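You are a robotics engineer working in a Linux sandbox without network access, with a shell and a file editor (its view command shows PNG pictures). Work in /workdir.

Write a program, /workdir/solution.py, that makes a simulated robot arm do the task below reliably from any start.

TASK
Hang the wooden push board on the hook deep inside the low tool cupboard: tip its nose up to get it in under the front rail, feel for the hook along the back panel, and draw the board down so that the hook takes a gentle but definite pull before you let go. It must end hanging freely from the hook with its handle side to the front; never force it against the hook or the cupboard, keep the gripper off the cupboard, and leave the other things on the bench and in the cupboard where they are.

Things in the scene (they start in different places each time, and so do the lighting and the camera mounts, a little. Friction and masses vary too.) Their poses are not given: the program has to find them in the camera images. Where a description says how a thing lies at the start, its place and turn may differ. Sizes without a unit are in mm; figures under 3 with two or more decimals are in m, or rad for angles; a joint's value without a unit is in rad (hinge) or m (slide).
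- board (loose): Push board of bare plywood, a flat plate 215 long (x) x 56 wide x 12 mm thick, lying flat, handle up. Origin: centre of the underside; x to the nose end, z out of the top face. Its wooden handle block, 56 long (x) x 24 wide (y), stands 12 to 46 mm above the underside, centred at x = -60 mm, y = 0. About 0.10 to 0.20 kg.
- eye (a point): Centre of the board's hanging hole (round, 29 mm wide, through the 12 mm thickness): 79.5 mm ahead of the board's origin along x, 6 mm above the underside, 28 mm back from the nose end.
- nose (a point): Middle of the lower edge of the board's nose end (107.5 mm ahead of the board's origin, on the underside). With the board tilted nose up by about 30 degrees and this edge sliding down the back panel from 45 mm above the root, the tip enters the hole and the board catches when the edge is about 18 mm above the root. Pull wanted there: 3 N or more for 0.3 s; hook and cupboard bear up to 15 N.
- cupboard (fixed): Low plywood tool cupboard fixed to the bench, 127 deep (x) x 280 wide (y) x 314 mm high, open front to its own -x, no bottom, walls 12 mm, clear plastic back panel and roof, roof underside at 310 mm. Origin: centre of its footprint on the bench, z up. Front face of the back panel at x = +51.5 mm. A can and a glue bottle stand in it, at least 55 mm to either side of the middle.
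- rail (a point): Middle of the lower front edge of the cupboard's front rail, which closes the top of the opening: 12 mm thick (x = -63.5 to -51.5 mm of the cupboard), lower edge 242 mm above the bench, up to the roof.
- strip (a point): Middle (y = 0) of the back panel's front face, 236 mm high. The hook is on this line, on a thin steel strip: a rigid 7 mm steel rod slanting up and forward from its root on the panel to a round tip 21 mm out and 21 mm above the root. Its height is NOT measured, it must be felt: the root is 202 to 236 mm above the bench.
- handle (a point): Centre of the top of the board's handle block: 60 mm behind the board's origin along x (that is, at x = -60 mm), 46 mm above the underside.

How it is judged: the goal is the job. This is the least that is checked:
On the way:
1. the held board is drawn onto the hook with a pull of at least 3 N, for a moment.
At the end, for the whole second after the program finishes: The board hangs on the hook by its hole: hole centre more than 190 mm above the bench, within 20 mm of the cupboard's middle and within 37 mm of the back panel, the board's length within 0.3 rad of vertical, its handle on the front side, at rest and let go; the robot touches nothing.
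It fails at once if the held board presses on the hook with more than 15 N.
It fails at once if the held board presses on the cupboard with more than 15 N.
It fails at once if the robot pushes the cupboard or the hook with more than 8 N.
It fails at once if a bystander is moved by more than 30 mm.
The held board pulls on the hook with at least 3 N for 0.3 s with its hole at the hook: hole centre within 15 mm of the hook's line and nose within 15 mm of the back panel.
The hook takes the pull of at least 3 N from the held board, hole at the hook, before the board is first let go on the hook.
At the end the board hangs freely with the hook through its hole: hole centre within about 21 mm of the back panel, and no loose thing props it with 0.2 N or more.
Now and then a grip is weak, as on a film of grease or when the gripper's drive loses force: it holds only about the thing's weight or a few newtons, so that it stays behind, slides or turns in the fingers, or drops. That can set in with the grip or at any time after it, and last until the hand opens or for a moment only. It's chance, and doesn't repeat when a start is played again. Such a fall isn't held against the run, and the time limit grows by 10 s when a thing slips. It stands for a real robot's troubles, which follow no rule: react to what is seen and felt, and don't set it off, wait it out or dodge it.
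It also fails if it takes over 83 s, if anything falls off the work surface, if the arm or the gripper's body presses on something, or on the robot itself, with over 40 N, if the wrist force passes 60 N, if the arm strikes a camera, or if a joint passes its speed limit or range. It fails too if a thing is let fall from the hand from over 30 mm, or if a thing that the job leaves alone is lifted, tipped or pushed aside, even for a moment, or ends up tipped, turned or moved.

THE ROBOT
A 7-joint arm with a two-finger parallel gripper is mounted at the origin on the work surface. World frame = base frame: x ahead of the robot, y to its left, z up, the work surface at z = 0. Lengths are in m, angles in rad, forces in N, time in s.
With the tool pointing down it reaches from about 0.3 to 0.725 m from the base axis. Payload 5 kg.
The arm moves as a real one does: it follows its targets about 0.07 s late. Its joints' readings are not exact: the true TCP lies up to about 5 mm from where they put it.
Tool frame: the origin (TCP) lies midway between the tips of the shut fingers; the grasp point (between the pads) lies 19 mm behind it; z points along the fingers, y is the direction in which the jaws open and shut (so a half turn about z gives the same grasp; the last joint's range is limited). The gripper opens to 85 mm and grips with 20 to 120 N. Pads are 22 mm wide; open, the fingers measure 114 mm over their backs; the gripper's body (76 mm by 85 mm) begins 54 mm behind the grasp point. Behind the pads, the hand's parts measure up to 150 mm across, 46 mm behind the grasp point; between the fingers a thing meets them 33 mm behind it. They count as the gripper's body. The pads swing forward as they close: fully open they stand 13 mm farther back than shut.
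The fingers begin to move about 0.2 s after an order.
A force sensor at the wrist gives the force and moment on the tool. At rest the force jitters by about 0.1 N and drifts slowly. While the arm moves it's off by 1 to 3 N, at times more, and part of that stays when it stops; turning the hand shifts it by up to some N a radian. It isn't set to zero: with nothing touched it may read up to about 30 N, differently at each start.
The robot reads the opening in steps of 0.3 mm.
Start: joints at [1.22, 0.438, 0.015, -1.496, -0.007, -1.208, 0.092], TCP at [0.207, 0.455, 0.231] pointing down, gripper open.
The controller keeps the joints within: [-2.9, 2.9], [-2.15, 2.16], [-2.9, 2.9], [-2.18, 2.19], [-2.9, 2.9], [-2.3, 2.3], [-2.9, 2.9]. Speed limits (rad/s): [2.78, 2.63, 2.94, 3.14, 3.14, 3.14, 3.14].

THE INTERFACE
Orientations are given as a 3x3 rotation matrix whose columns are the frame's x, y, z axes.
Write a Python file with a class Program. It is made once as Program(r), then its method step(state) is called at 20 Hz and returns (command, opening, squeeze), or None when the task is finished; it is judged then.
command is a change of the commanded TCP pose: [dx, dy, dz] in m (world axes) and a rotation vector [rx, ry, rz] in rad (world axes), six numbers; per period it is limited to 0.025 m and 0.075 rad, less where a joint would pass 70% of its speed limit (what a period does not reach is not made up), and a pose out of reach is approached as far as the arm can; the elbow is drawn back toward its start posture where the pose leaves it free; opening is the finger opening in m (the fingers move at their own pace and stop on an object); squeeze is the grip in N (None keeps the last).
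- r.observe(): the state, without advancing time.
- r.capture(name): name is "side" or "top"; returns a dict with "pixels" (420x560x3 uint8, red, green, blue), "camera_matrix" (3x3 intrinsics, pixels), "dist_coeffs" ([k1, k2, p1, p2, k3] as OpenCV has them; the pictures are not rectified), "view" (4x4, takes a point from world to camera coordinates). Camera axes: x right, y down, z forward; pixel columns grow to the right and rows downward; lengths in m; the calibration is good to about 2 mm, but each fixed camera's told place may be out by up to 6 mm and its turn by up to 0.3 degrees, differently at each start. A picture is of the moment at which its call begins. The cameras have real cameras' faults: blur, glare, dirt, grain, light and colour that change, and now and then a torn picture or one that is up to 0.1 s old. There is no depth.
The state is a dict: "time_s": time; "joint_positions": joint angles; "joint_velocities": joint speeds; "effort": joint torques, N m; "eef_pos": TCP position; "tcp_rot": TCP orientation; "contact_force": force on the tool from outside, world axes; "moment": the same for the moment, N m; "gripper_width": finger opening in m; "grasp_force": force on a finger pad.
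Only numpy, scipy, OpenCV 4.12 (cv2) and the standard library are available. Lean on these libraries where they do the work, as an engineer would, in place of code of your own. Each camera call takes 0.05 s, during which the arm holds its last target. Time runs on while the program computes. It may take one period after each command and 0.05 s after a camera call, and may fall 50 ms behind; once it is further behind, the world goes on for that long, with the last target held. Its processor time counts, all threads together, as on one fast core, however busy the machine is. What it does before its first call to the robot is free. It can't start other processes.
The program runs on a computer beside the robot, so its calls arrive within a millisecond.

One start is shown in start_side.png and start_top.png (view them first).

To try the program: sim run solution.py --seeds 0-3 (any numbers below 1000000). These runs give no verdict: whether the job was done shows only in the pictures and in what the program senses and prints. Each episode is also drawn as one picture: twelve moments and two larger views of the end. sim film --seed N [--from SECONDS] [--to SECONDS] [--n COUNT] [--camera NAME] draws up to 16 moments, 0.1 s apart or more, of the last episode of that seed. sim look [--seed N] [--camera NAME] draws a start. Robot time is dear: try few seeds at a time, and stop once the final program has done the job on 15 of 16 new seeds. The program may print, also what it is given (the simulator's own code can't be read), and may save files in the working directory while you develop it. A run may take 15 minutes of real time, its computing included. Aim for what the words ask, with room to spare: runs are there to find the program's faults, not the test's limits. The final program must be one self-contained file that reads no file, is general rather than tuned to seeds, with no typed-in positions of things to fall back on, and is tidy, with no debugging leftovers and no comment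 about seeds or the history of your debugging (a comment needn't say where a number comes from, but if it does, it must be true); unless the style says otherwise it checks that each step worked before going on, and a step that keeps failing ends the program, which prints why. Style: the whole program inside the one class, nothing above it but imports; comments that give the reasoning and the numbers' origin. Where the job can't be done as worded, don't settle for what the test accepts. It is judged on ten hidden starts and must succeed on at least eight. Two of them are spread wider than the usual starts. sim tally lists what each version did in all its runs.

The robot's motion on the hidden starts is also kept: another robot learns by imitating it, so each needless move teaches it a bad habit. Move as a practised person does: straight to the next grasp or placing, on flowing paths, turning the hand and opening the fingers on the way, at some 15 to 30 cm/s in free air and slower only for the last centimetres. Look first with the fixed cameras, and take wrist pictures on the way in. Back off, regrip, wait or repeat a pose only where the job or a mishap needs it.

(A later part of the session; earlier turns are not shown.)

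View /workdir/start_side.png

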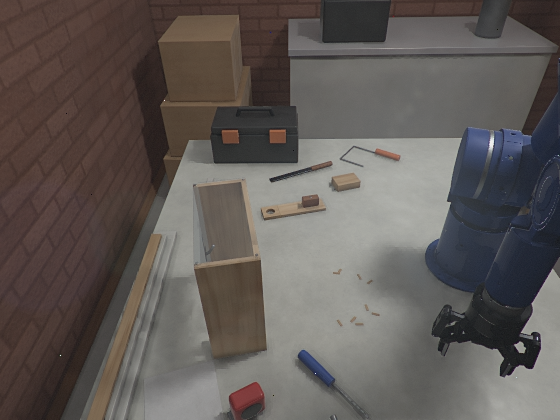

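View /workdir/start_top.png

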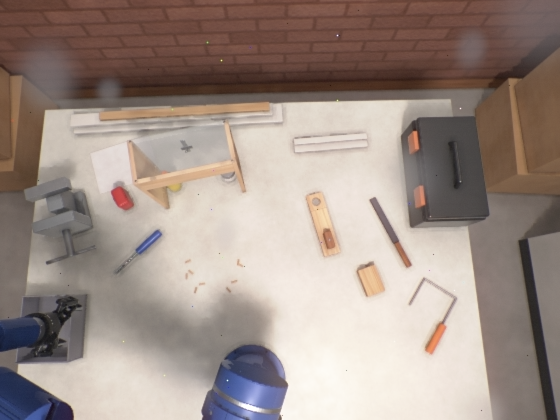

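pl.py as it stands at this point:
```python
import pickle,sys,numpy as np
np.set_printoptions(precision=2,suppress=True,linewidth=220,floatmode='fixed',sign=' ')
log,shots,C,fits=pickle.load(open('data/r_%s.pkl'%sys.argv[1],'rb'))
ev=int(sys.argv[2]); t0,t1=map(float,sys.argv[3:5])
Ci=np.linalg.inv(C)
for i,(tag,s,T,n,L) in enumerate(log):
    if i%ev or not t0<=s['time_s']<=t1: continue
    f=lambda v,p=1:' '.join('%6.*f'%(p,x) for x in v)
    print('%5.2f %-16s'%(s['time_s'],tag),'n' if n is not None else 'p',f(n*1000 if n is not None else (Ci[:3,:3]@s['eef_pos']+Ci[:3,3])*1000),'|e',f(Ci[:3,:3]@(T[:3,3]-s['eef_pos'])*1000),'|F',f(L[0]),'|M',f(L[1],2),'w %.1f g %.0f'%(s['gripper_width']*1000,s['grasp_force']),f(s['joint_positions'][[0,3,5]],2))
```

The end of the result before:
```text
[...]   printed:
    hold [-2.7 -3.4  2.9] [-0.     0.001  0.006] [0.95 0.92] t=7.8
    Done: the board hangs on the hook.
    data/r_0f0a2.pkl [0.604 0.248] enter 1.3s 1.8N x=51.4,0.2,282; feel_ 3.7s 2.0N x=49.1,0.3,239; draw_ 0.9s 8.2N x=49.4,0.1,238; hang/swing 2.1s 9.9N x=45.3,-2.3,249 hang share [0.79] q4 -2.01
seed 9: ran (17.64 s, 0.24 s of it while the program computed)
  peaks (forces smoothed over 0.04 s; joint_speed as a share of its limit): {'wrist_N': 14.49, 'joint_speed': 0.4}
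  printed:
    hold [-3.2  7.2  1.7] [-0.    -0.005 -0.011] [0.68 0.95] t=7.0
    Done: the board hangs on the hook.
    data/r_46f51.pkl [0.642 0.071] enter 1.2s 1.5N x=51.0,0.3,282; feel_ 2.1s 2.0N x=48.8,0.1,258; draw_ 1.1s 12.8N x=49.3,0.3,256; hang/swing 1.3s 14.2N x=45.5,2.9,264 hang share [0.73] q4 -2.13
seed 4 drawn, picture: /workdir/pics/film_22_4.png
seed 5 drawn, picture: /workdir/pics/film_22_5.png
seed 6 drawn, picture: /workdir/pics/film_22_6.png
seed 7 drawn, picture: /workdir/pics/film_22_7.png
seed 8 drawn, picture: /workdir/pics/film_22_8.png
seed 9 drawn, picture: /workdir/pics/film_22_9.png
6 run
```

```bash
cd /workdir; python3 pl.py 4a3fb 1 13.3 17.3 | cut -c1-150; python3 pl.py 46f51 1 12.1 15.5| cut -c1-150
```

```bash
cd /workdir; python3 pl.py fa90e 1 16.8 19.3 | cut -c1-150;python3 pl.py 0f0a2 1 15.3 18.5 | cut -c1-150;  python3 pl.py 55350 2 14.6 17 | cut -c1-150
```

```text
13.31 feel_            n   49.7    0.3  250.7 |e   -0.2   -0.3   -1.9 |F    0.1   -0.4   -0.1 |M  -0.00  -0.00   0.00 w 21.9 g 117   0.56  -1.72  -0.6
13.36 feel_            n   49.8    0.3  250.1 |e   -0.2   -0.3   -1.9 |F   -0.1   -0.2   -0.1 |M  -0.01  -0.00  -0.00 w 21.9 g 117   0.56  -1.72  -0.6
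13.41 feel_            n   49.8    0.3  249.5 |e   -0.2   -0.2   -1.9 |F   -0.2   -0.1   -0.1 |M   0.00   0.00   0.00 w 21.9 g 117   0.56  -1.72  -0.6
13.46 feel_            n   49.7    0.3  248.8 |e   -0.2   -0.3   -1.9 |F   -0.0    0.2   -0.4 |M   0.01   0.00  -0.00 w 21.9 g 117   0.56  -1.72  -0.6
13.51 feel_            n   49.7    0.3  248.2 |e   -0.1   -0.4   -1.8 |F   -0.0    0.4   -0.3 |M   0.01   0.00  -0.00 w 21.9 g 117   0.56  -1.72  -0.6
13.56 feel_            n   49.7    0.3  247.6 |e   -0.1   -0.4   -1.8 |F    0.1   -0.1   -0.1 |M  -0.01  -0.00   0.01 w 21.9 g 117   0.56  -1.72  -0.6
13.61 feel_            n   49.7    0.3  247.0 |e   -0.1   -0.3   -1.8 |F    0.0    0.1    0.1 |M  -0.00   0.00   0.00 w 21.9 g 117   0.56  -1.72  -0.6
13.66 feel_            n   49.7    0.3  246.5 |e   -0.2   -0.3   -1.9 |F   -0.1   -0.2    0.1 |M  -0.01  -0.01  -0.01 w 21.9 g 117   0.56  -1.72  -0.6
13.71 draw_            n   49.9    0.4  246.0 |e   -0.3   -0.3   -1.3 |F    0.8   -0.2    0.9 |M  -0.02  -0.33  -0.02 w 21.9 g 117   0.56  -1.72  -0.6
13.76 draw_            n   50.0    0.4  245.6 |e   -0.5   -0.4   -1.0 |F    1.7   -0.1    2.0 |M  -0.02  -0.55  -0.00 w 21.9 g 117   0.56  -1.73  -0.6
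13.81 draw_            n   50.1    0.4  245.4 |e   -0.6   -0.3   -0.9 |F    2.2    0.2    2.4 |M   0.01  -0.71   0.04 w 21.9 g 117   0.56  -1.73  -0.6
13.86 draw_            n   50.1    0.3  245.3 |e   -0.7   -0.3   -0.9 |F    2.5   -0.0    2.8 |M  -0.00  -0.80   0.06 w 21.9 g 117   0.56  -1.73  -0.6
13.91 draw_            n   50.1    0.3  245.3 |e   -0.7   -0.4   -0.9 |F    3.2   -0.2    3.1 |M  -0.02  -0.95   0.00 w 21.9 g 117   0.56  -1.73  -0.6
13.96 draw_            n   50.1    0.3  245.3 |e   -0.7   -0.5   -1.0 |F    3.2    0.1    2.7 |M  -0.00  -0.93   0.04 w 21.9 g 117   0.56  -1.73  -0.6
14.01 draw_            n   50.1    0.3  245.3 |e   -0.7   -0.5   -1.0 |F    3.4    0.0    2.8 |M   0.01  -0.93   0.05 w 21.9 g 117   0.56  -1.73  -0.6
14.06 draw_            n   50.1    0.3  245.4 |e   -0.7   -0.5   -1.0 |F    3.6    0.0    2.9 |M   0.00  -0.98   0.04 w 21.9 g 117   0.57  -1.73  -0.6
14.11 draw_            n   50.1    0.3  245.4 |e   -0.6   -0.5   -1.0 |F    3.8    0.1    3.1 |M   0.01  -1.03   0.04 w 21.9 g 117   0.57  -1.73  -0.6
14.16 draw_            n   50.1    0.3  245.4 |e   -0.6   -0.5   -1.1 |F    4.3    0.3    3.3 |M   0.01  -1.08   0.07 w 21.9 g 117   0.57  -1.73  -0.6
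14.21 draw_            n   50.0    0.3  245.4 |e   -0.6   -0.5   -1.1 |F    4.6    0.4    3.3 |M   0.02  -1.15   0.08 w 21.9 g 117   0.57  -1.73  -0.6
14.26 draw_            n   50.0    0.3  245.4 |e   -0.6   -0.5   -1.1 |F    4.8    0.4    3.5 |M   0.03  -1.20   0.09 w 21.9 g 117   0.57  -1.73  -0.6
14.31 draw_            n   50.0    0.2  245.4 |e   -0.6   -0.5   -1.1 |F    5.1    0.6    3.5 |M   0.03  -1.25   0.11 w 21.9 g 117   0.57  -1.73  -0.6
14.36 draw_            n   50.0    0.2  245.5 |e   -0.6   -0.5   -1.1 |F    5.5    0.4    3.6 |M   0.04  -1.30   0.12 w 21.9 g 117   0.57  -1.73  -0.6
14.41 draw_            n   50.0    0.2  245.4 |e   -0.5   -0.5   -1.0 |F    5.6    0.7    3.9 |M   0.05  -1.38   0.13 w 21.9 g 117   0.57  -1.73  -0.6
14.46 draw_            n   50.0    0.1  245.3 |e   -0.6   -0.4   -0.9 |F    8.4    1.1    5.3 |M   0.06  -1.98   0.16 w 21.9 g 117   0.57  -1.73  -0.6
14.51 draw_            n   50.1    0.0  245.1 |e   -0.6   -0.3   -0.7 |F    8.5    1.0    6.0 |M   0.08  -2.07   0.22 w 21.9 g 117   0.57  -1.73  -0.6
14.56 draw_            n   50.1    0.0  245.0 |e   -0.7   -0.3   -0.6 |F    7.6    1.0    5.7 |M   0.09  -1.91   0.22 w 21.9 g 117   0.57  -1.73  -0.6
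14.61 hang/swing       n   50.1    0.0  245.0 |e   -1.1   -0.3    0.6 |F    8.6    1.0    6.1 |M   0.09  -2.12   0.24 w 21.9 g 117   0.57  -1.73  -0.6
14.66 hang/swing       n   50.1    0.0  245.0 |e   -1.3   -0.3    1.5 |F    8.6    0.9    6.0 |M   0.08  -2.13   0.24 w 21.9 g 117   0.57  -1.73  -0.6
14.71 hang/swing       n   50.0    0.1  245.1 |e   -1.4   -0.3    2.2 |F   10.2    0.0    6.3 |M  -0.01  -2.31   0.06 w 21.9 g 117   0.57  -1.73  -0.6
14.76 hang/swing       n   49.9    0.5  245.5 |e   -1.4   -0.5    2.5 |F    9.6   -1.0    5.7 |M  -0.14  -2.09  -0.16 w 21.9 g 117   0.57  -1.73  -0.6
14.81 hang/swing       n   49.7    0.5  245.9 |e   -1.3   -0.8    2.9 |F   14.0   -0.9    6.6 |M  -0.13  -2.77  -0.12 w 21.9 g 117   0.57  -1.73  -0.6
14.86 hang/swing       n   49.4    0.5  246.5 |e   -0.7   -1.2    1.8 |F   17.4   -0.7    7.4 |M  -0.11  -3.28  -0.12 w 21.9 g 117   0.58  -1.73  -0.6
14.91 hang/swing       n   49.0    0.3  247.1 |e    1.0   -1.0    0.9 |F   13.6    0.2    6.0 |M  -0.03  -2.63   0.03 w 21.9 g 117   0.59  -1.74  -0.6
14.96 hang/swing       n   48.5    0.2  247.9 |e    2.7   -0.9   -0.0 |F   10.2   -0.0    4.4 |M  -0.01  -1.98   0.03 w 21.9 g 117   0.59  -1.75  -0.6
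15.01 hang/swing       n   48.0    0.1  248.8 |e    3.5   -0.9   -1.6 |F    2.9    0.2    1.4 |M   0.04  -0.57   0.11 w 21.9 g 117   0.60  -1.76  -0.5
15.06 hang/swing       n   47.8   -0.1  250.0 |e    4.1   -1.0   -3.3 |F   -0.5   -0.7    0.4 |M  -0.02   0.09   0.01 w 21.9 g 117   0.61  -1.77  -0.5
15.11 hang/swing       n   48.2    0.2  251.5 |e    3.8   -1.5   -5.0 |F    0.1    0.5    0.8 |M   0.01   0.04   0.04 w 21.9 g 117   0.62  -1.78  -0.5
15.16 hang/swing       n   48.5    0.4  252.3 |e    3.8   -1.8   -6.1 |F    0.5    0.7    0.6 |M   0.02   0.06   0.04 w 21.9 g 117   0.64  -1.79  -0.5
15.21 hang/swing       n   48.4    0.3  252.4 |e    4.2   -1.7   -6.7 |F    0.4    0.1    0.1 |M   0.01   0.08   0.06 w 21.9 g 117   0.66  -1.81  -0.4
15.26 hang/swing       n   48.2    0.1  252.4 |e    4.8   -1.6   -7.1 |F    0.2    0.5   -0.5 |M   0.03   0.11   0.07 w 21.9 g 117   0.68  -1.82  -0.4
15.31 hang/swing       n   48.1   -0.1  252.4 |e    5.4   -1.5   -7.1 |F   -0.2   -0.8    0.1 |M   0.01   0.12   0.08 w 21.9 g 117   0.70  -1.84  -0.4
15.36 hang/swing       n   48.0   -0.2  252.5 |e    5.7   -1.5   -7.1 |F   -0.4    0.2    0.3 |M   0.03   0.15   0.09 w 21.9 g 117   0.72  -1.85  -0.3
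15.41 hang/swing       n   47.9   -0.3  252.8 |e    6.0   -1.4   -6.9 |F    0.5    0.9    0.2 |M   0.05   0.14   0.12 w 21.9 g 117   0.75  -1.87  -0.3
15.46 hang/swing       n   47.7   -0.5  253.1 |e    6.3   -1.2   -6.8 |F   -0.9   -0.1    0.0 |M   0.03   0.17   0.13 w 21.9 g 117   0.78  -1.88  -0.2
15.51 hang/swing       n   47.6   -0.7  253.6 |e    6.5   -0.7   -6.8 |F   -0.1   -0.3    0.4 |M   0.02   0.22   0.13 w 21.9 g 117   0.81  -1.90  -0.2
15.56 hang/swing       n   47.7   -0.1  254.4 |e    6.3   -0.4   -7.1 |F   -0.2    0.2    0.3 |M   0.02   0.18   0.16 w 21.9 g 117   0.84  -1.91  -0.1
15.61 hang/swing       n   47.7    0.1  254.9 |e    6.3   -0.3   -7.1 |F    0.3    0.3   -0.0 |M   0.04   0.21   0.18 w 21.9 g 117   0.87  -1.92  -0.1
15.66 hang/swing       n   47.6    0.0  255.2 |e    6.5   -0.2   -7.0 |F    0.1    0.5    0.4 |M   0.03   0.26   0.18 w 21.9 g 117   0.89  -1.93  -0.0
15.71 hang/swing       n   47.6    0.1  255.5 |e    6.7   -0.2   -6.9 |F   -0.2    0.4    0.2 |M   0.05   0.26   0.21 w 21.9 g 117   0.92  -1.94  -0.0
15.76 hang/swing       n   47.5    0.2  255.7 |e    6.9   -0.2   -6.7 |F   -0.1   -0.2   -0.1 |M   0.04   0.27   0.22 w 21.9 g 117   0.94  -1.95   0.0
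15.81 hang/swing       n   47.4    0.1  255.8 |e    7.0   -0.1   -6.4 |F    0.4   -0.6    0.2 |M   0.03   0.28   0.25 w 21.9 g 117   0.96  -1.95   0.0
15.86 hang/swing       n   47.3   -0.4  255.9 |e    7.2   -0.1   -6.1 |F    0.1   -0.4   -0.1 |M   0.03   0.30   0.25 w 21.9 g 117   0.98  -1.96   0.0
15.91 hang/swing       n   47.3   -0.4  256.0 |e    7.4   -0.1   -5.8 |F    0.0    0.1   -0.2 |M   0.04   0.32   0.27 w 21.9 g 117   0.99  -1.97   0.1
15.96 hang/swing       n   47.2   -0.4  256.1 |e    7.3   -0.0   -5.4 |F   -0.4   -0.1    0.4 |M   0.02   0.32   0.28 w 21.9 g 117   1.01  -1.97   0.1
16.01 hang/swing       n   47.2   -0.3  256.1 |e    7.3   -0.0   -5.1 |F   -0.2   -0.0    0.7 |M   0.04   0.33   0.30 w 21.9 g 117   1.02  -1.97   0.2
16.06 hang/swing       n   47.1   -0.4  255.9 |e    7.2    0.2   -4.7 |F   -0.7    0.2    0.6 |M   0.04   0.36   0.30 w 21.9 g 117   1.03  -1.98   0.2
16.11 hang/swing       n   47.1   -0.3  255.8 |e    6.9    0.2   -4.2 |F    1.3   -0.3    4.2 |M   0.02  -0.30   0.23 w 21.9 g 117   1.04  -1.98   0.2
16.16 hang/swing       n   47.4   -0.3  255.8 |e    6.4    0.1   -3.7 |F    1.2   -0.8    4.8 |M   0.00  -0.63   0.19 w 21.9 g 117   1.04  -1.98   0.3
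16.21 hang/swing       n   47.6   -0.2  255.7 |e    5.9    0.0   -2.9 |F    1.8   -1.4    6.5 |M   0.01  -0.93   0.19 w 21.9 g 117   1.04  -1.98   0.3
16.26 hang/swing       n   47.9   -0.3  255.7 |e    5.6    0.1   -2.0 |F    2.6   -0.3    7.0 |M   0.01  -1.23   0.31 w 21.9 g 117   1.05  -1.98   0.3
16.31 hang/swing       n   48.1   -0.8  255.9 |e    5.1    0.8   -1.9 |F    0.8    1.0    4.6 |M   0.00  -0.71   0.65 w 21.9 g 117   1.05  -1.98   0.3
16.36 hang/swing       n   48.2   -2.0  256.4 |e    4.7    2.2   -2.3 |F    0.4    0.9    0.9 |M   0.03   0.26   0.51 w 21.9 g 117   1.05  -1.98   0.4
16.41 hang/swing       n   48.2   -3.8  257.3 |e    4.3    3.9   -3.1 |F    0.2    0.2   -0.3 |M   0.02   0.43   0.38 w 21.9 g 117   1.05  -1.98   0.4
16.46 hang/swing       n   48.3   -5.0  258.8 |e    3.5    5.3   -4.3 |F    0.3   -0.0    0.6 |M  -0.01   0.37   0.37 w 21.9 g 117   1.05  -1.98   0.4
16.51 hang/swing       n   48.1   -5.6  259.7 |e    3.0    6.1   -5.0 |F    0.1    0.2    0.6 |M  -0.00   0.36   0.37 w 21.9 g 117   1.05  -1.98   0.4
16.56 hang/swing       n   47.6   -5.4  259.6 |e    3.1    6.0   -4.7 |F    0.4    0.1    0.6 |M   0.01   0.39   0.38 w 21.9 g 117   1.05  -1.98   0.4
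16.61 hang/swing       n   47.0   -4.5  258.8 |e    3.4    5.4   -3.9 |F    0.0   -0.6   -0.2 |M   0.00   0.40   0.41 w 21.9 g 117   1.05  -1.98   0.4
16.66 hang             p  -31.8   -7.2  105.7 |e    3.1    4.5   -2.5 |F    1.3   -0.8    2.9 |M  -0.01  -0.21   0.35 w 21.9 g 117   1.05  -1.98   0.4
16.71 hang             p  -30.8   -5.7  105.0 |e    2.2    2.9   -1.8 |F    2.8   -2.1    6.8 |M   0.06  -0.91  -0.03 w 21.9 g 118   1.04  -1.98   0.4
16.76 hang             p  -29.7   -4.7  104.2 |e    1.1    1.9   -1.0 |F    6.2   -3.4   16.5 |M   0.09  -3.06  -0.32 w 21.9 g 118   1.04  -1.98   0.4
16.81 hang             p  -28.8   -4.6  103.6 |e    0.1    1.9   -0.4 |F    5.4   -2.0   18.2 |M   0.04  -3.46  -0.09 w 21.9 g 118   1.04  -1.97   0.4
16.86 hang             p  -28.3   -5.2  103.3 |e   -0.3    2.4   -0.1 |F    2.3   -0.2   14.7 |M  -0.02  -2.65   0.33 w 21.9 g 118   1.03  -1.97   0.4
16.91 hang             p  -28.5   -5.5  103.0 |e   -0.2    2.7    0.2 |F    0.0   -0.1    2.1 |M  -0.01   0.11   0.40 w 27.7 g 0   1.03  -1.97   0.48
16.96 hang/glide       p  -28.8   -5.2  102.6 |e   -0.9    2.4    1.2 |F   -0.1    0.1    2.4 |M  -0.00   0.11   0.41 w 35.2 g 0   1.03  -1.97   0.48
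17.01 hang/glide       p  -29.1   -4.5  102.3 |e   -2.4    1.8    2.6 |F   -0.3   -0.6    1.7 |M  -0.01   0.12   0.42 w 42.4 g 0   1.02  -1.97   0.48
17.06 hang/glide       p  -30.3   -4.3  101.5 |e   -4.1    1.5    5.2 |F   -0.3   -0.2    2.0 |M   0.00   0.11   0.44 w 44.9 g 0   1.02  -1.97   0.47
17.11 hang/glide       p  -32.8   -4.8  100.6 |e   -5.5    2.1    8.4 |F   -0.1    0.4    1.8 |M  -0.00   0.15   0.42 w 44.9 g 0   1.02  -1.97   0.46
17.16 hang/glide       p  -35.5   -5.5  101.4 |e   -7.6    2.7   10.4 |F   -0.0    0.1    1.2 |M  -0.00   0.14   0.37 w 44.9 g 0   1.02  -1.97   0.43
17.21 hang/glide       p  -39.0   -5.7  103.2 |e   -9.6    2.9   11.9 |F   -0.6   -0.0    1.3 |M   0.02   0.12   0.38 w 44.9 g 0   1.01  -1.97   0.40
17.26 hang/glide       p  -43.6   -5.8  105.9 |e  -10.4    3.0   12.5 |F   -0.3    0.6    1.9 |M   0.01   0.11   0.36 w 44.9 g 0   1.01  -1.97   0.36
12.14 feel_            n   48.8   -0.0  262.7 |e   -0.2   -0.1   -1.9 |F    0.1    0.2    0.0 |M  -0.00   0.00   0.00 w 21.9 g 116   0.28  -1.79  -0.6
12.19 feel_            n   48.8    0.1  262.1 |e   -0.2   -0.1   -1.9 |F    0.2   -0.0   -0.0 |M   0.00   0.01  -0.00 w 21.9 g 116   0.28  -1.79  -0.6
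12.24 feel_            n   48.8    0.1  261.5 |e   -0.2   -0.1   -1.9 |F    0.3    0.0   -0.1 |M  -0.00   0.00  -0.01 w 21.9 g 116   0.28  -1.79  -0.6
12.29 feel_            n   48.8    0.1  260.9 |e   -0.2   -0.1   -1.9 |F    0.2    0.1    0.1 |M  -0.00   0.00  -0.01 w 21.9 g 116   0.28  -1.79  -0.6
12.34 feel_            n   48.8    0.0  260.3 |e   -0.2   -0.1   -1.9 |F    0.1    0.4    0.1 |M   0.00  -0.00  -0.00 w 21.9 g 116   0.28  -1.79  -0.6
12.39 feel_            n   48.8    0.0  259.7 |e   -0.2   -0.1   -1.9 |F    0.2    0.3    0.2 |M   0.00   0.00  -0.00 w 21.9 g 116   0.28  -1.79  -0.6
12.44 feel_            n   48.8    0.2  259.1 |e   -0.2   -0.1   -1.9 |F   -0.0    0.0    0.2 |M   0.00   0.00  -0.00 w 21.9 g 116   0.28  -1.79  -0.6
12.49 feel_            n   48.8    0.1  258.5 |e   -0.2   -0.1   -1.9 |F   -0.1    0.0    0.2 |M   0.00   0.01  -0.00 w 21.9 g 116   0.28  -1.79  -0.6
12.54 feel_            n   48.8    0.1  257.9 |e   -0.2   -0.2   -1.9 |F    0.1   -0.3   -0.0 |M   0.00  -0.00   0.00 w 21.9 g 116   0.28  -1.79  -0.6
12.59 draw_            n   48.9    0.1  257.4 |e   -0.3   -0.2   -1.3 |F    0.9   -0.0    1.0 |M   0.00  -0.26  -0.00 w 21.9 g 116   0.28  -1.79  -0.6
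12.64 draw_            n   49.1    0.1  257.0 |e   -0.5   -0.2   -1.0 |F    1.5    0.0    1.5 |M  -0.00  -0.48  -0.01 w 21.9 g 116   0.28  -1.79  -0.6
12.69 draw_            n   49.2    0.2  256.7 |e   -0.6   -0.2   -0.9 |F    2.2   -0.6    2.4 |M  -0.05  -0.67  -0.09 w 21.9 g 116   0.28  -1.79  -0.6
12.74 draw_            n   49.2    0.2  256.6 |e   -0.7   -0.2   -0.9 |F    2.2   -0.4    2.5 |M  -0.03  -0.68  -0.04 w 21.9 g 116   0.28  -1.79  -0.6
12.79 draw_            n   49.2    0.2  256.7 |e   -0.7   -0.2   -1.0 |F    1.7   -0.3    2.2 |M  -0.03  -0.63  -0.04 w 21.9 g 116   0.28  -1.79  -0.6
12.84 draw_            n   49.2    0.2  256.7 |e   -0.7   -0.2   -1.0 |F    1.6   -0.3    2.1 |M  -0.02  -0.58  -0.03 w 21.9 g 116   0.28  -1.79  -0.6
12.89 draw_            n   49.2    0.2  256.7 |e   -0.7   -0.3   -1.0 |F    1.5   -0.3    2.1 |M  -0.02  -0.53  -0.02 w 21.9 g 116   0.28  -1.79  -0.6
12.94 draw_            n   49.3    0.3  256.7 |e   -0.8   -0.3   -1.0 |F    1.5   -0.3    2.1 |M  -0.02  -0.54  -0.03 w 21.9 g 116   0.28  -1.79  -0.6
12.99 draw_            n   49.3    0.3  256.7 |e   -0.8   -0.3   -1.0 |F    1.6   -0.5    2.0 |M  -0.02  -0.55  -0.03 w 21.9 g 116   0.28  -1.79  -0.6
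13.04 draw_            n   49.2    0.2  256.7 |e   -0.7   -0.3   -1.0 |F    1.5   -0.4    2.0 |M  -0.03  -0.55  -0.03 w 21.9 g 116   0.28  -1.79  -0.6
13.09 draw_            n   49.2    0.3  256.6 |e   -0.7   -0.3   -1.0 |F    4.2   -0.3    3.3 |M  -0.02  -1.07  -0.04 w 21.9 g 116   0.28  -1.79  -0.6
13.14 draw_            n   49.2    0.2  256.6 |e   -0.7   -0.3   -1.0 |F    3.2   -0.3    2.8 |M  -0.01  -0.91  -0.01 w 21.9 g 116   0.28  -1.79  -0.6
13.19 draw_            n   49.2    0.3  256.6 |e   -0.7   -0.3   -1.0 |F    4.2   -1.1    3.5 |M  -0.07  -1.15  -0.11 w 21.9 g 116   0.28  -1.79  -0.6
13.24 draw_            n   49.2    0.3  256.6 |e   -0.7   -0.3   -1.0 |F    4.3   -1.0    3.6 |M  -0.07  -1.16  -0.10 w 21.9 g 116   0.28  -1.80  -0.6
13.29 draw_            n   49.2    0.3  256.6 |e   -0.7   -0.3   -1.0 |F    4.4   -0.7    3.5 |M  -0.07  -1.15  -0.10 w 21.9 g 116   0.28  -1.80  -0.6
13.34 draw_            n   49.2    0.3  256.6 |e   -0.7   -0.3   -1.0 |F    4.4   -0.9    3.4 |M  -0.07  -1.15  -0.10 w 21.9 g 116   0.28  -1.80  -0.6
13.39 draw_            n   49.2    0.3  256.6 |e   -0.7   -0.3   -1.0 |F    4.3   -0.9    3.4 |M  -0.07  -1.15  -0.10 w 21.9 g 116   0.28  -1.80  -0.6
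13.44 draw_            n   49.2    0.3  256.5 |e   -0.7   -0.3   -0.7 |F    5.7   -0.8    4.3 |M  -0.07  -1.47  -0.10 w 21.9 g 116   0.28  -1.79  -0.6
13.49 draw_            n   49.2    0.3  256.2 |e   -0.7   -0.3   -0.5 |F    8.7   -0.9    6.0 |M  -0.07  -2.14  -0.11 w 21.9 g 116   0.28  -1.79  -0.6
13.54 draw_            n   49.2    0.3  256.1 |e   -0.7   -0.3   -0.4 |F   10.6   -0.7    7.2 |M  -0.07  -2.54  -0.08 w 21.9 g 117   0.28  -1.79  -0.6
13.59 draw_            n   49.3    0.3  256.1 |e   -0.8   -0.3   -0.4 |F    7.3   -0.7    5.6 |M  -0.06  -1.92  -0.08 w 21.9 g 117   0.28  -1.79  -0.6
13.64 hang/swing       n   49.3    0.3  256.1 |e   -1.2   -0.3    0.8 |F    7.6   -0.8    5.9 |M  -0.07  -1.98  -0.09 w 21.9 g 117   0.28  -1.79  -0.6
13.69 hang/swing       n   49.3    0.3  256.1 |e   -1.4   -0.3    1.8 |F    7.8   -0.9    5.7 |M  -0.08  -2.00  -0.10 w 21.9 g 117   0.28  -1.79  -0.6
13.74 hang/swing       n   49.3    0.6  256.1 |e   -1.6   -0.5    2.5 |F    8.4   -2.1    5.9 |M  -0.22  -2.11  -0.33 w 21.9 g 117   0.28  -1.79  -0.6
13.79 hang/swing       n   49.3    1.3  256.0 |e   -1.7   -1.0    3.3 |F    8.7   -3.9    6.5 |M  -0.42  -2.23  -0.68 w 21.9 g 118   0.29  -1.80  -0.6
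13.84 hang/swing       n   49.3    2.2  255.9 |e   -1.8   -1.8    4.1 |F   11.0   -5.1    7.7 |M  -0.57  -2.72  -0.94 w 21.9 g 119   0.29  -1.80  -0.6
13.89 hang/swing       n   49.2    3.2  256.2 |e   -1.3   -2.5    3.2 |F   12.1   -5.3    7.9 |M  -0.61  -2.85  -1.01 w 21.9 g 119   0.29  -1.80  -0.5
13.94 hang/swing       n   48.8    3.7  257.0 |e    0.3   -3.3    2.3 |F   11.7   -4.4    6.7 |M  -0.49  -2.54  -0.81 w 21.9 g 118   0.29  -1.81  -0.5
13.99 hang/swing       n   48.4    3.7  257.9 |e    1.9   -3.7    1.4 |F   10.3   -2.4    5.5 |M  -0.32  -2.09  -0.51 w 21.9 g 117   0.29  -1.82  -0.5
14.04 hang/swing       n   48.2    3.7  258.3 |e    3.2   -3.7    0.9 |F    7.9   -1.6    4.5 |M  -0.23  -1.62  -0.36 w 21.9 g 117   0.30  -1.83  -0.5
14.09 hang/swing       n   48.3    3.6  258.4 |e    3.5   -3.6    0.0 |F    2.7   -0.7    2.3 |M  -0.13  -0.66  -0.19 w 21.9 g 116   0.30  -1.84  -0.5
14.14 hang/swing       n   48.4    3.6  258.7 |e    3.8   -3.5   -1.0 |F   -0.0    0.4    0.7 |M  -0.01   0.05  -0.00 w 21.9 g 116   0.30  -1.85  -0.5
14.19 hang/swing       n   48.7    3.6  259.4 |e    3.7   -3.6   -2.1 |F   -0.0    0.3    0.1 |M  -0.02   0.05  -0.00 w 21.9 g 116   0.30  -1.87  -0.4
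14.24 hang/swing       n   48.7    3.7  260.3 |e    3.9   -3.7   -3.1 |F   -0.3    0.0   -0.0 |M  -0.01   0.08  -0.01 w 21.9 g 116   0.31  -1.88  -0.4
14.29 hang/swing       n   48.5    3.8  261.2 |e    4.4   -3.8   -4.4 |F   -0.4   -0.1   -0.4 |M  -0.01   0.11   0.00 w 21.9 g 116   0.31  -1.90  -0.4
14.34 hang/swing       n   48.3    3.8  262.4 |e    4.8   -3.8   -5.4 |F    0.4   -0.2    0.1 |M  -0.02   0.12   0.01 w 21.9 g 116   0.32  -1.92  -0.3
14.39 hang/swing       n   48.2    3.8  263.4 |e    5.0   -3.8   -5.9 |F    0.5   -0.1   -0.3 |M  -0.02   0.14   0.00 w 21.9 g 116   0.32  -1.94  -0.3
14.44 hang/swing       n   48.1    3.8  263.9 |e    5.3   -3.8   -6.0 |F    0.4    0.2    0.3 |M  -0.02   0.15   0.01 w 21.9 g 116   0.32  -1.96  -0.2
14.49 hang/swing       n   47.8    3.8  263.9 |e    5.7   -3.8   -5.7 |F   -0.3    0.0   -0.3 |M  -0.02   0.18   0.01 w 21.9 g 116   0.33  -1.98  -0.2
14.54 hang/swing       n   47.5    3.6  263.9 |e    6.1   -3.6   -5.4 |F    1.2    1.1   -0.4 |M   0.02   0.22   0.03 w 21.9 g 116   0.33  -2.00  -0.1
14.59 hang/swing       n   47.1    2.5  264.2 |e    6.6   -2.6   -5.3 |F    0.2   -0.5    0.2 |M  -0.02   0.24   0.01 w 21.9 g 116   0.33  -2.02  -0.1
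14.64 hang/swing       n   46.7    1.3  264.8 |e    7.1   -1.3   -5.4 |F    0.3   -0.2    0.3 |M  -0.04   0.27  -0.01 w 21.9 g 116   0.33  -2.04  -0.0
14.69 hang/swing       n   46.3    0.6  265.4 |e    7.5   -0.4   -5.7 |F    0.2   -0.6    0.4 |M  -0.03   0.29  -0.01 w 21.9 g 116   0.32  -2.05  -0.0
14.74 hang/swing       n   46.1    0.6  265.9 |e    7.1   -0.3   -5.2 |F   -0.1   -0.3   -0.5 |M  -0.04   0.30  -0.01 w 21.9 g 116   0.32  -2.07   0.0
14.79 hang/swing       n   46.0    1.3  266.1 |e    6.0   -0.8   -4.0 |F    0.5   -0.5    0.5 |M  -0.03   0.27  -0.01 w 21.9 g 116   0.31  -2.09   0.0
14.84 hang/swing       n   45.5    2.2  264.9 |e    5.3   -1.7   -1.7 |F   -0.2   -0.2    0.2 |M  -0.03   0.32  -0.00 w 21.9 g 116   0.30  -2.11   0.1
14.89 hang/swing       n   45.5    2.9  264.1 |e    4.4   -2.6    0.6 |F    4.3   -1.1    5.0 |M  -0.08  -0.96  -0.28 w 21.9 g 117   0.30  -2.12   0.1
14.94 hang             p  -64.7   -4.5  136.2 |e    3.0   -3.0    1.8 |F    4.4   -1.5    5.9 |M  -0.10  -1.14  -0.34 w 21.9 g 117   0.29  -2.12   0.1
14.99 hang             p  -63.9   -4.6  135.6 |e    2.2   -2.9    2.4 |F    1.4    0.0    3.6 |M  -0.04  -0.56  -0.05 w 21.9 g 116   0.28  -2.13   0.1
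15.04 hang             p  -63.6   -5.2  135.6 |e    1.9   -2.4    2.4 |F    3.4    2.0    3.7 |M   0.02  -0.58   0.34 w 21.9 g 116   0.28  -2.13   0.1
15.09 hang             p  -63.6   -6.0  135.6 |e    1.9   -1.6    2.4 |F    3.9    1.4    3.5 |M  -0.01  -0.60   0.19 w 21.9 g 116   0.28  -2.13   0.1
15.14 hang             p  -63.6   -6.5  135.6 |e    1.9   -1.1    2.4 |F    5.3    1.1    4.8 |M  -0.00  -0.79   0.19 w 21.9 g 116   0.28  -2.13   0.1
15.19 hang             p  -63.9   -7.1  135.4 |e    2.2   -0.4    2.6 |F    0.5    0.1    2.0 |M  -0.03   0.09   0.00 w 27.7 g 0   0.28  -2.13   0.16
15.24 hang/glide       p  -64.1   -7.9  135.3 |e    1.4    0.3    3.3 |F   -0.3   -0.0    1.6 |M  -0.03   0.12  -0.00 w 35.2 g 0   0.28  -2.13   0.16
15.29 hang/glide       p  -64.1   -8.2  135.2 |e   -0.5    0.6    4.6 |F    0.1    0.0    1.2 |M  -0.03   0.13  -0.01 w 42.7 g 0   0.28  -2.13   0.16
15.34 hang/glide       p  -64.7   -8.1  134.9 |e   -2.8    0.5    6.6 |F    0.4   -0.2    1.2 |M  -0.04   0.06  -0.02 w 44.9 g 0   0.28  -2.13   0.15
15.39 hang/glide       p  -67.3   -6.8  133.6 |e   -4.0   -0.7   10.2 |F   -0.7   -0.2    0.2 |M  -0.03   0.16  -0.00 w 44.9 g 0   0.28  -2.12   0.13
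15.44 hang/glide       p  -70.1   -5.1  133.5 |e   -6.0   -2.5   13.2 |F    0.1    0.4   -0.1 |M  -0.02   0.14   0.00 w 44.9 g 0   0.28  -2.11   0.10
15.49 hang/glide       p  -73.3   -4.2  135.2 |e   -8.3   -3.4   14.7 |F   -0.6    0.5    0.6 |M  -0.01   0.11   0.01 w 44.9 g 0   0.29  -2.10   0.06
```

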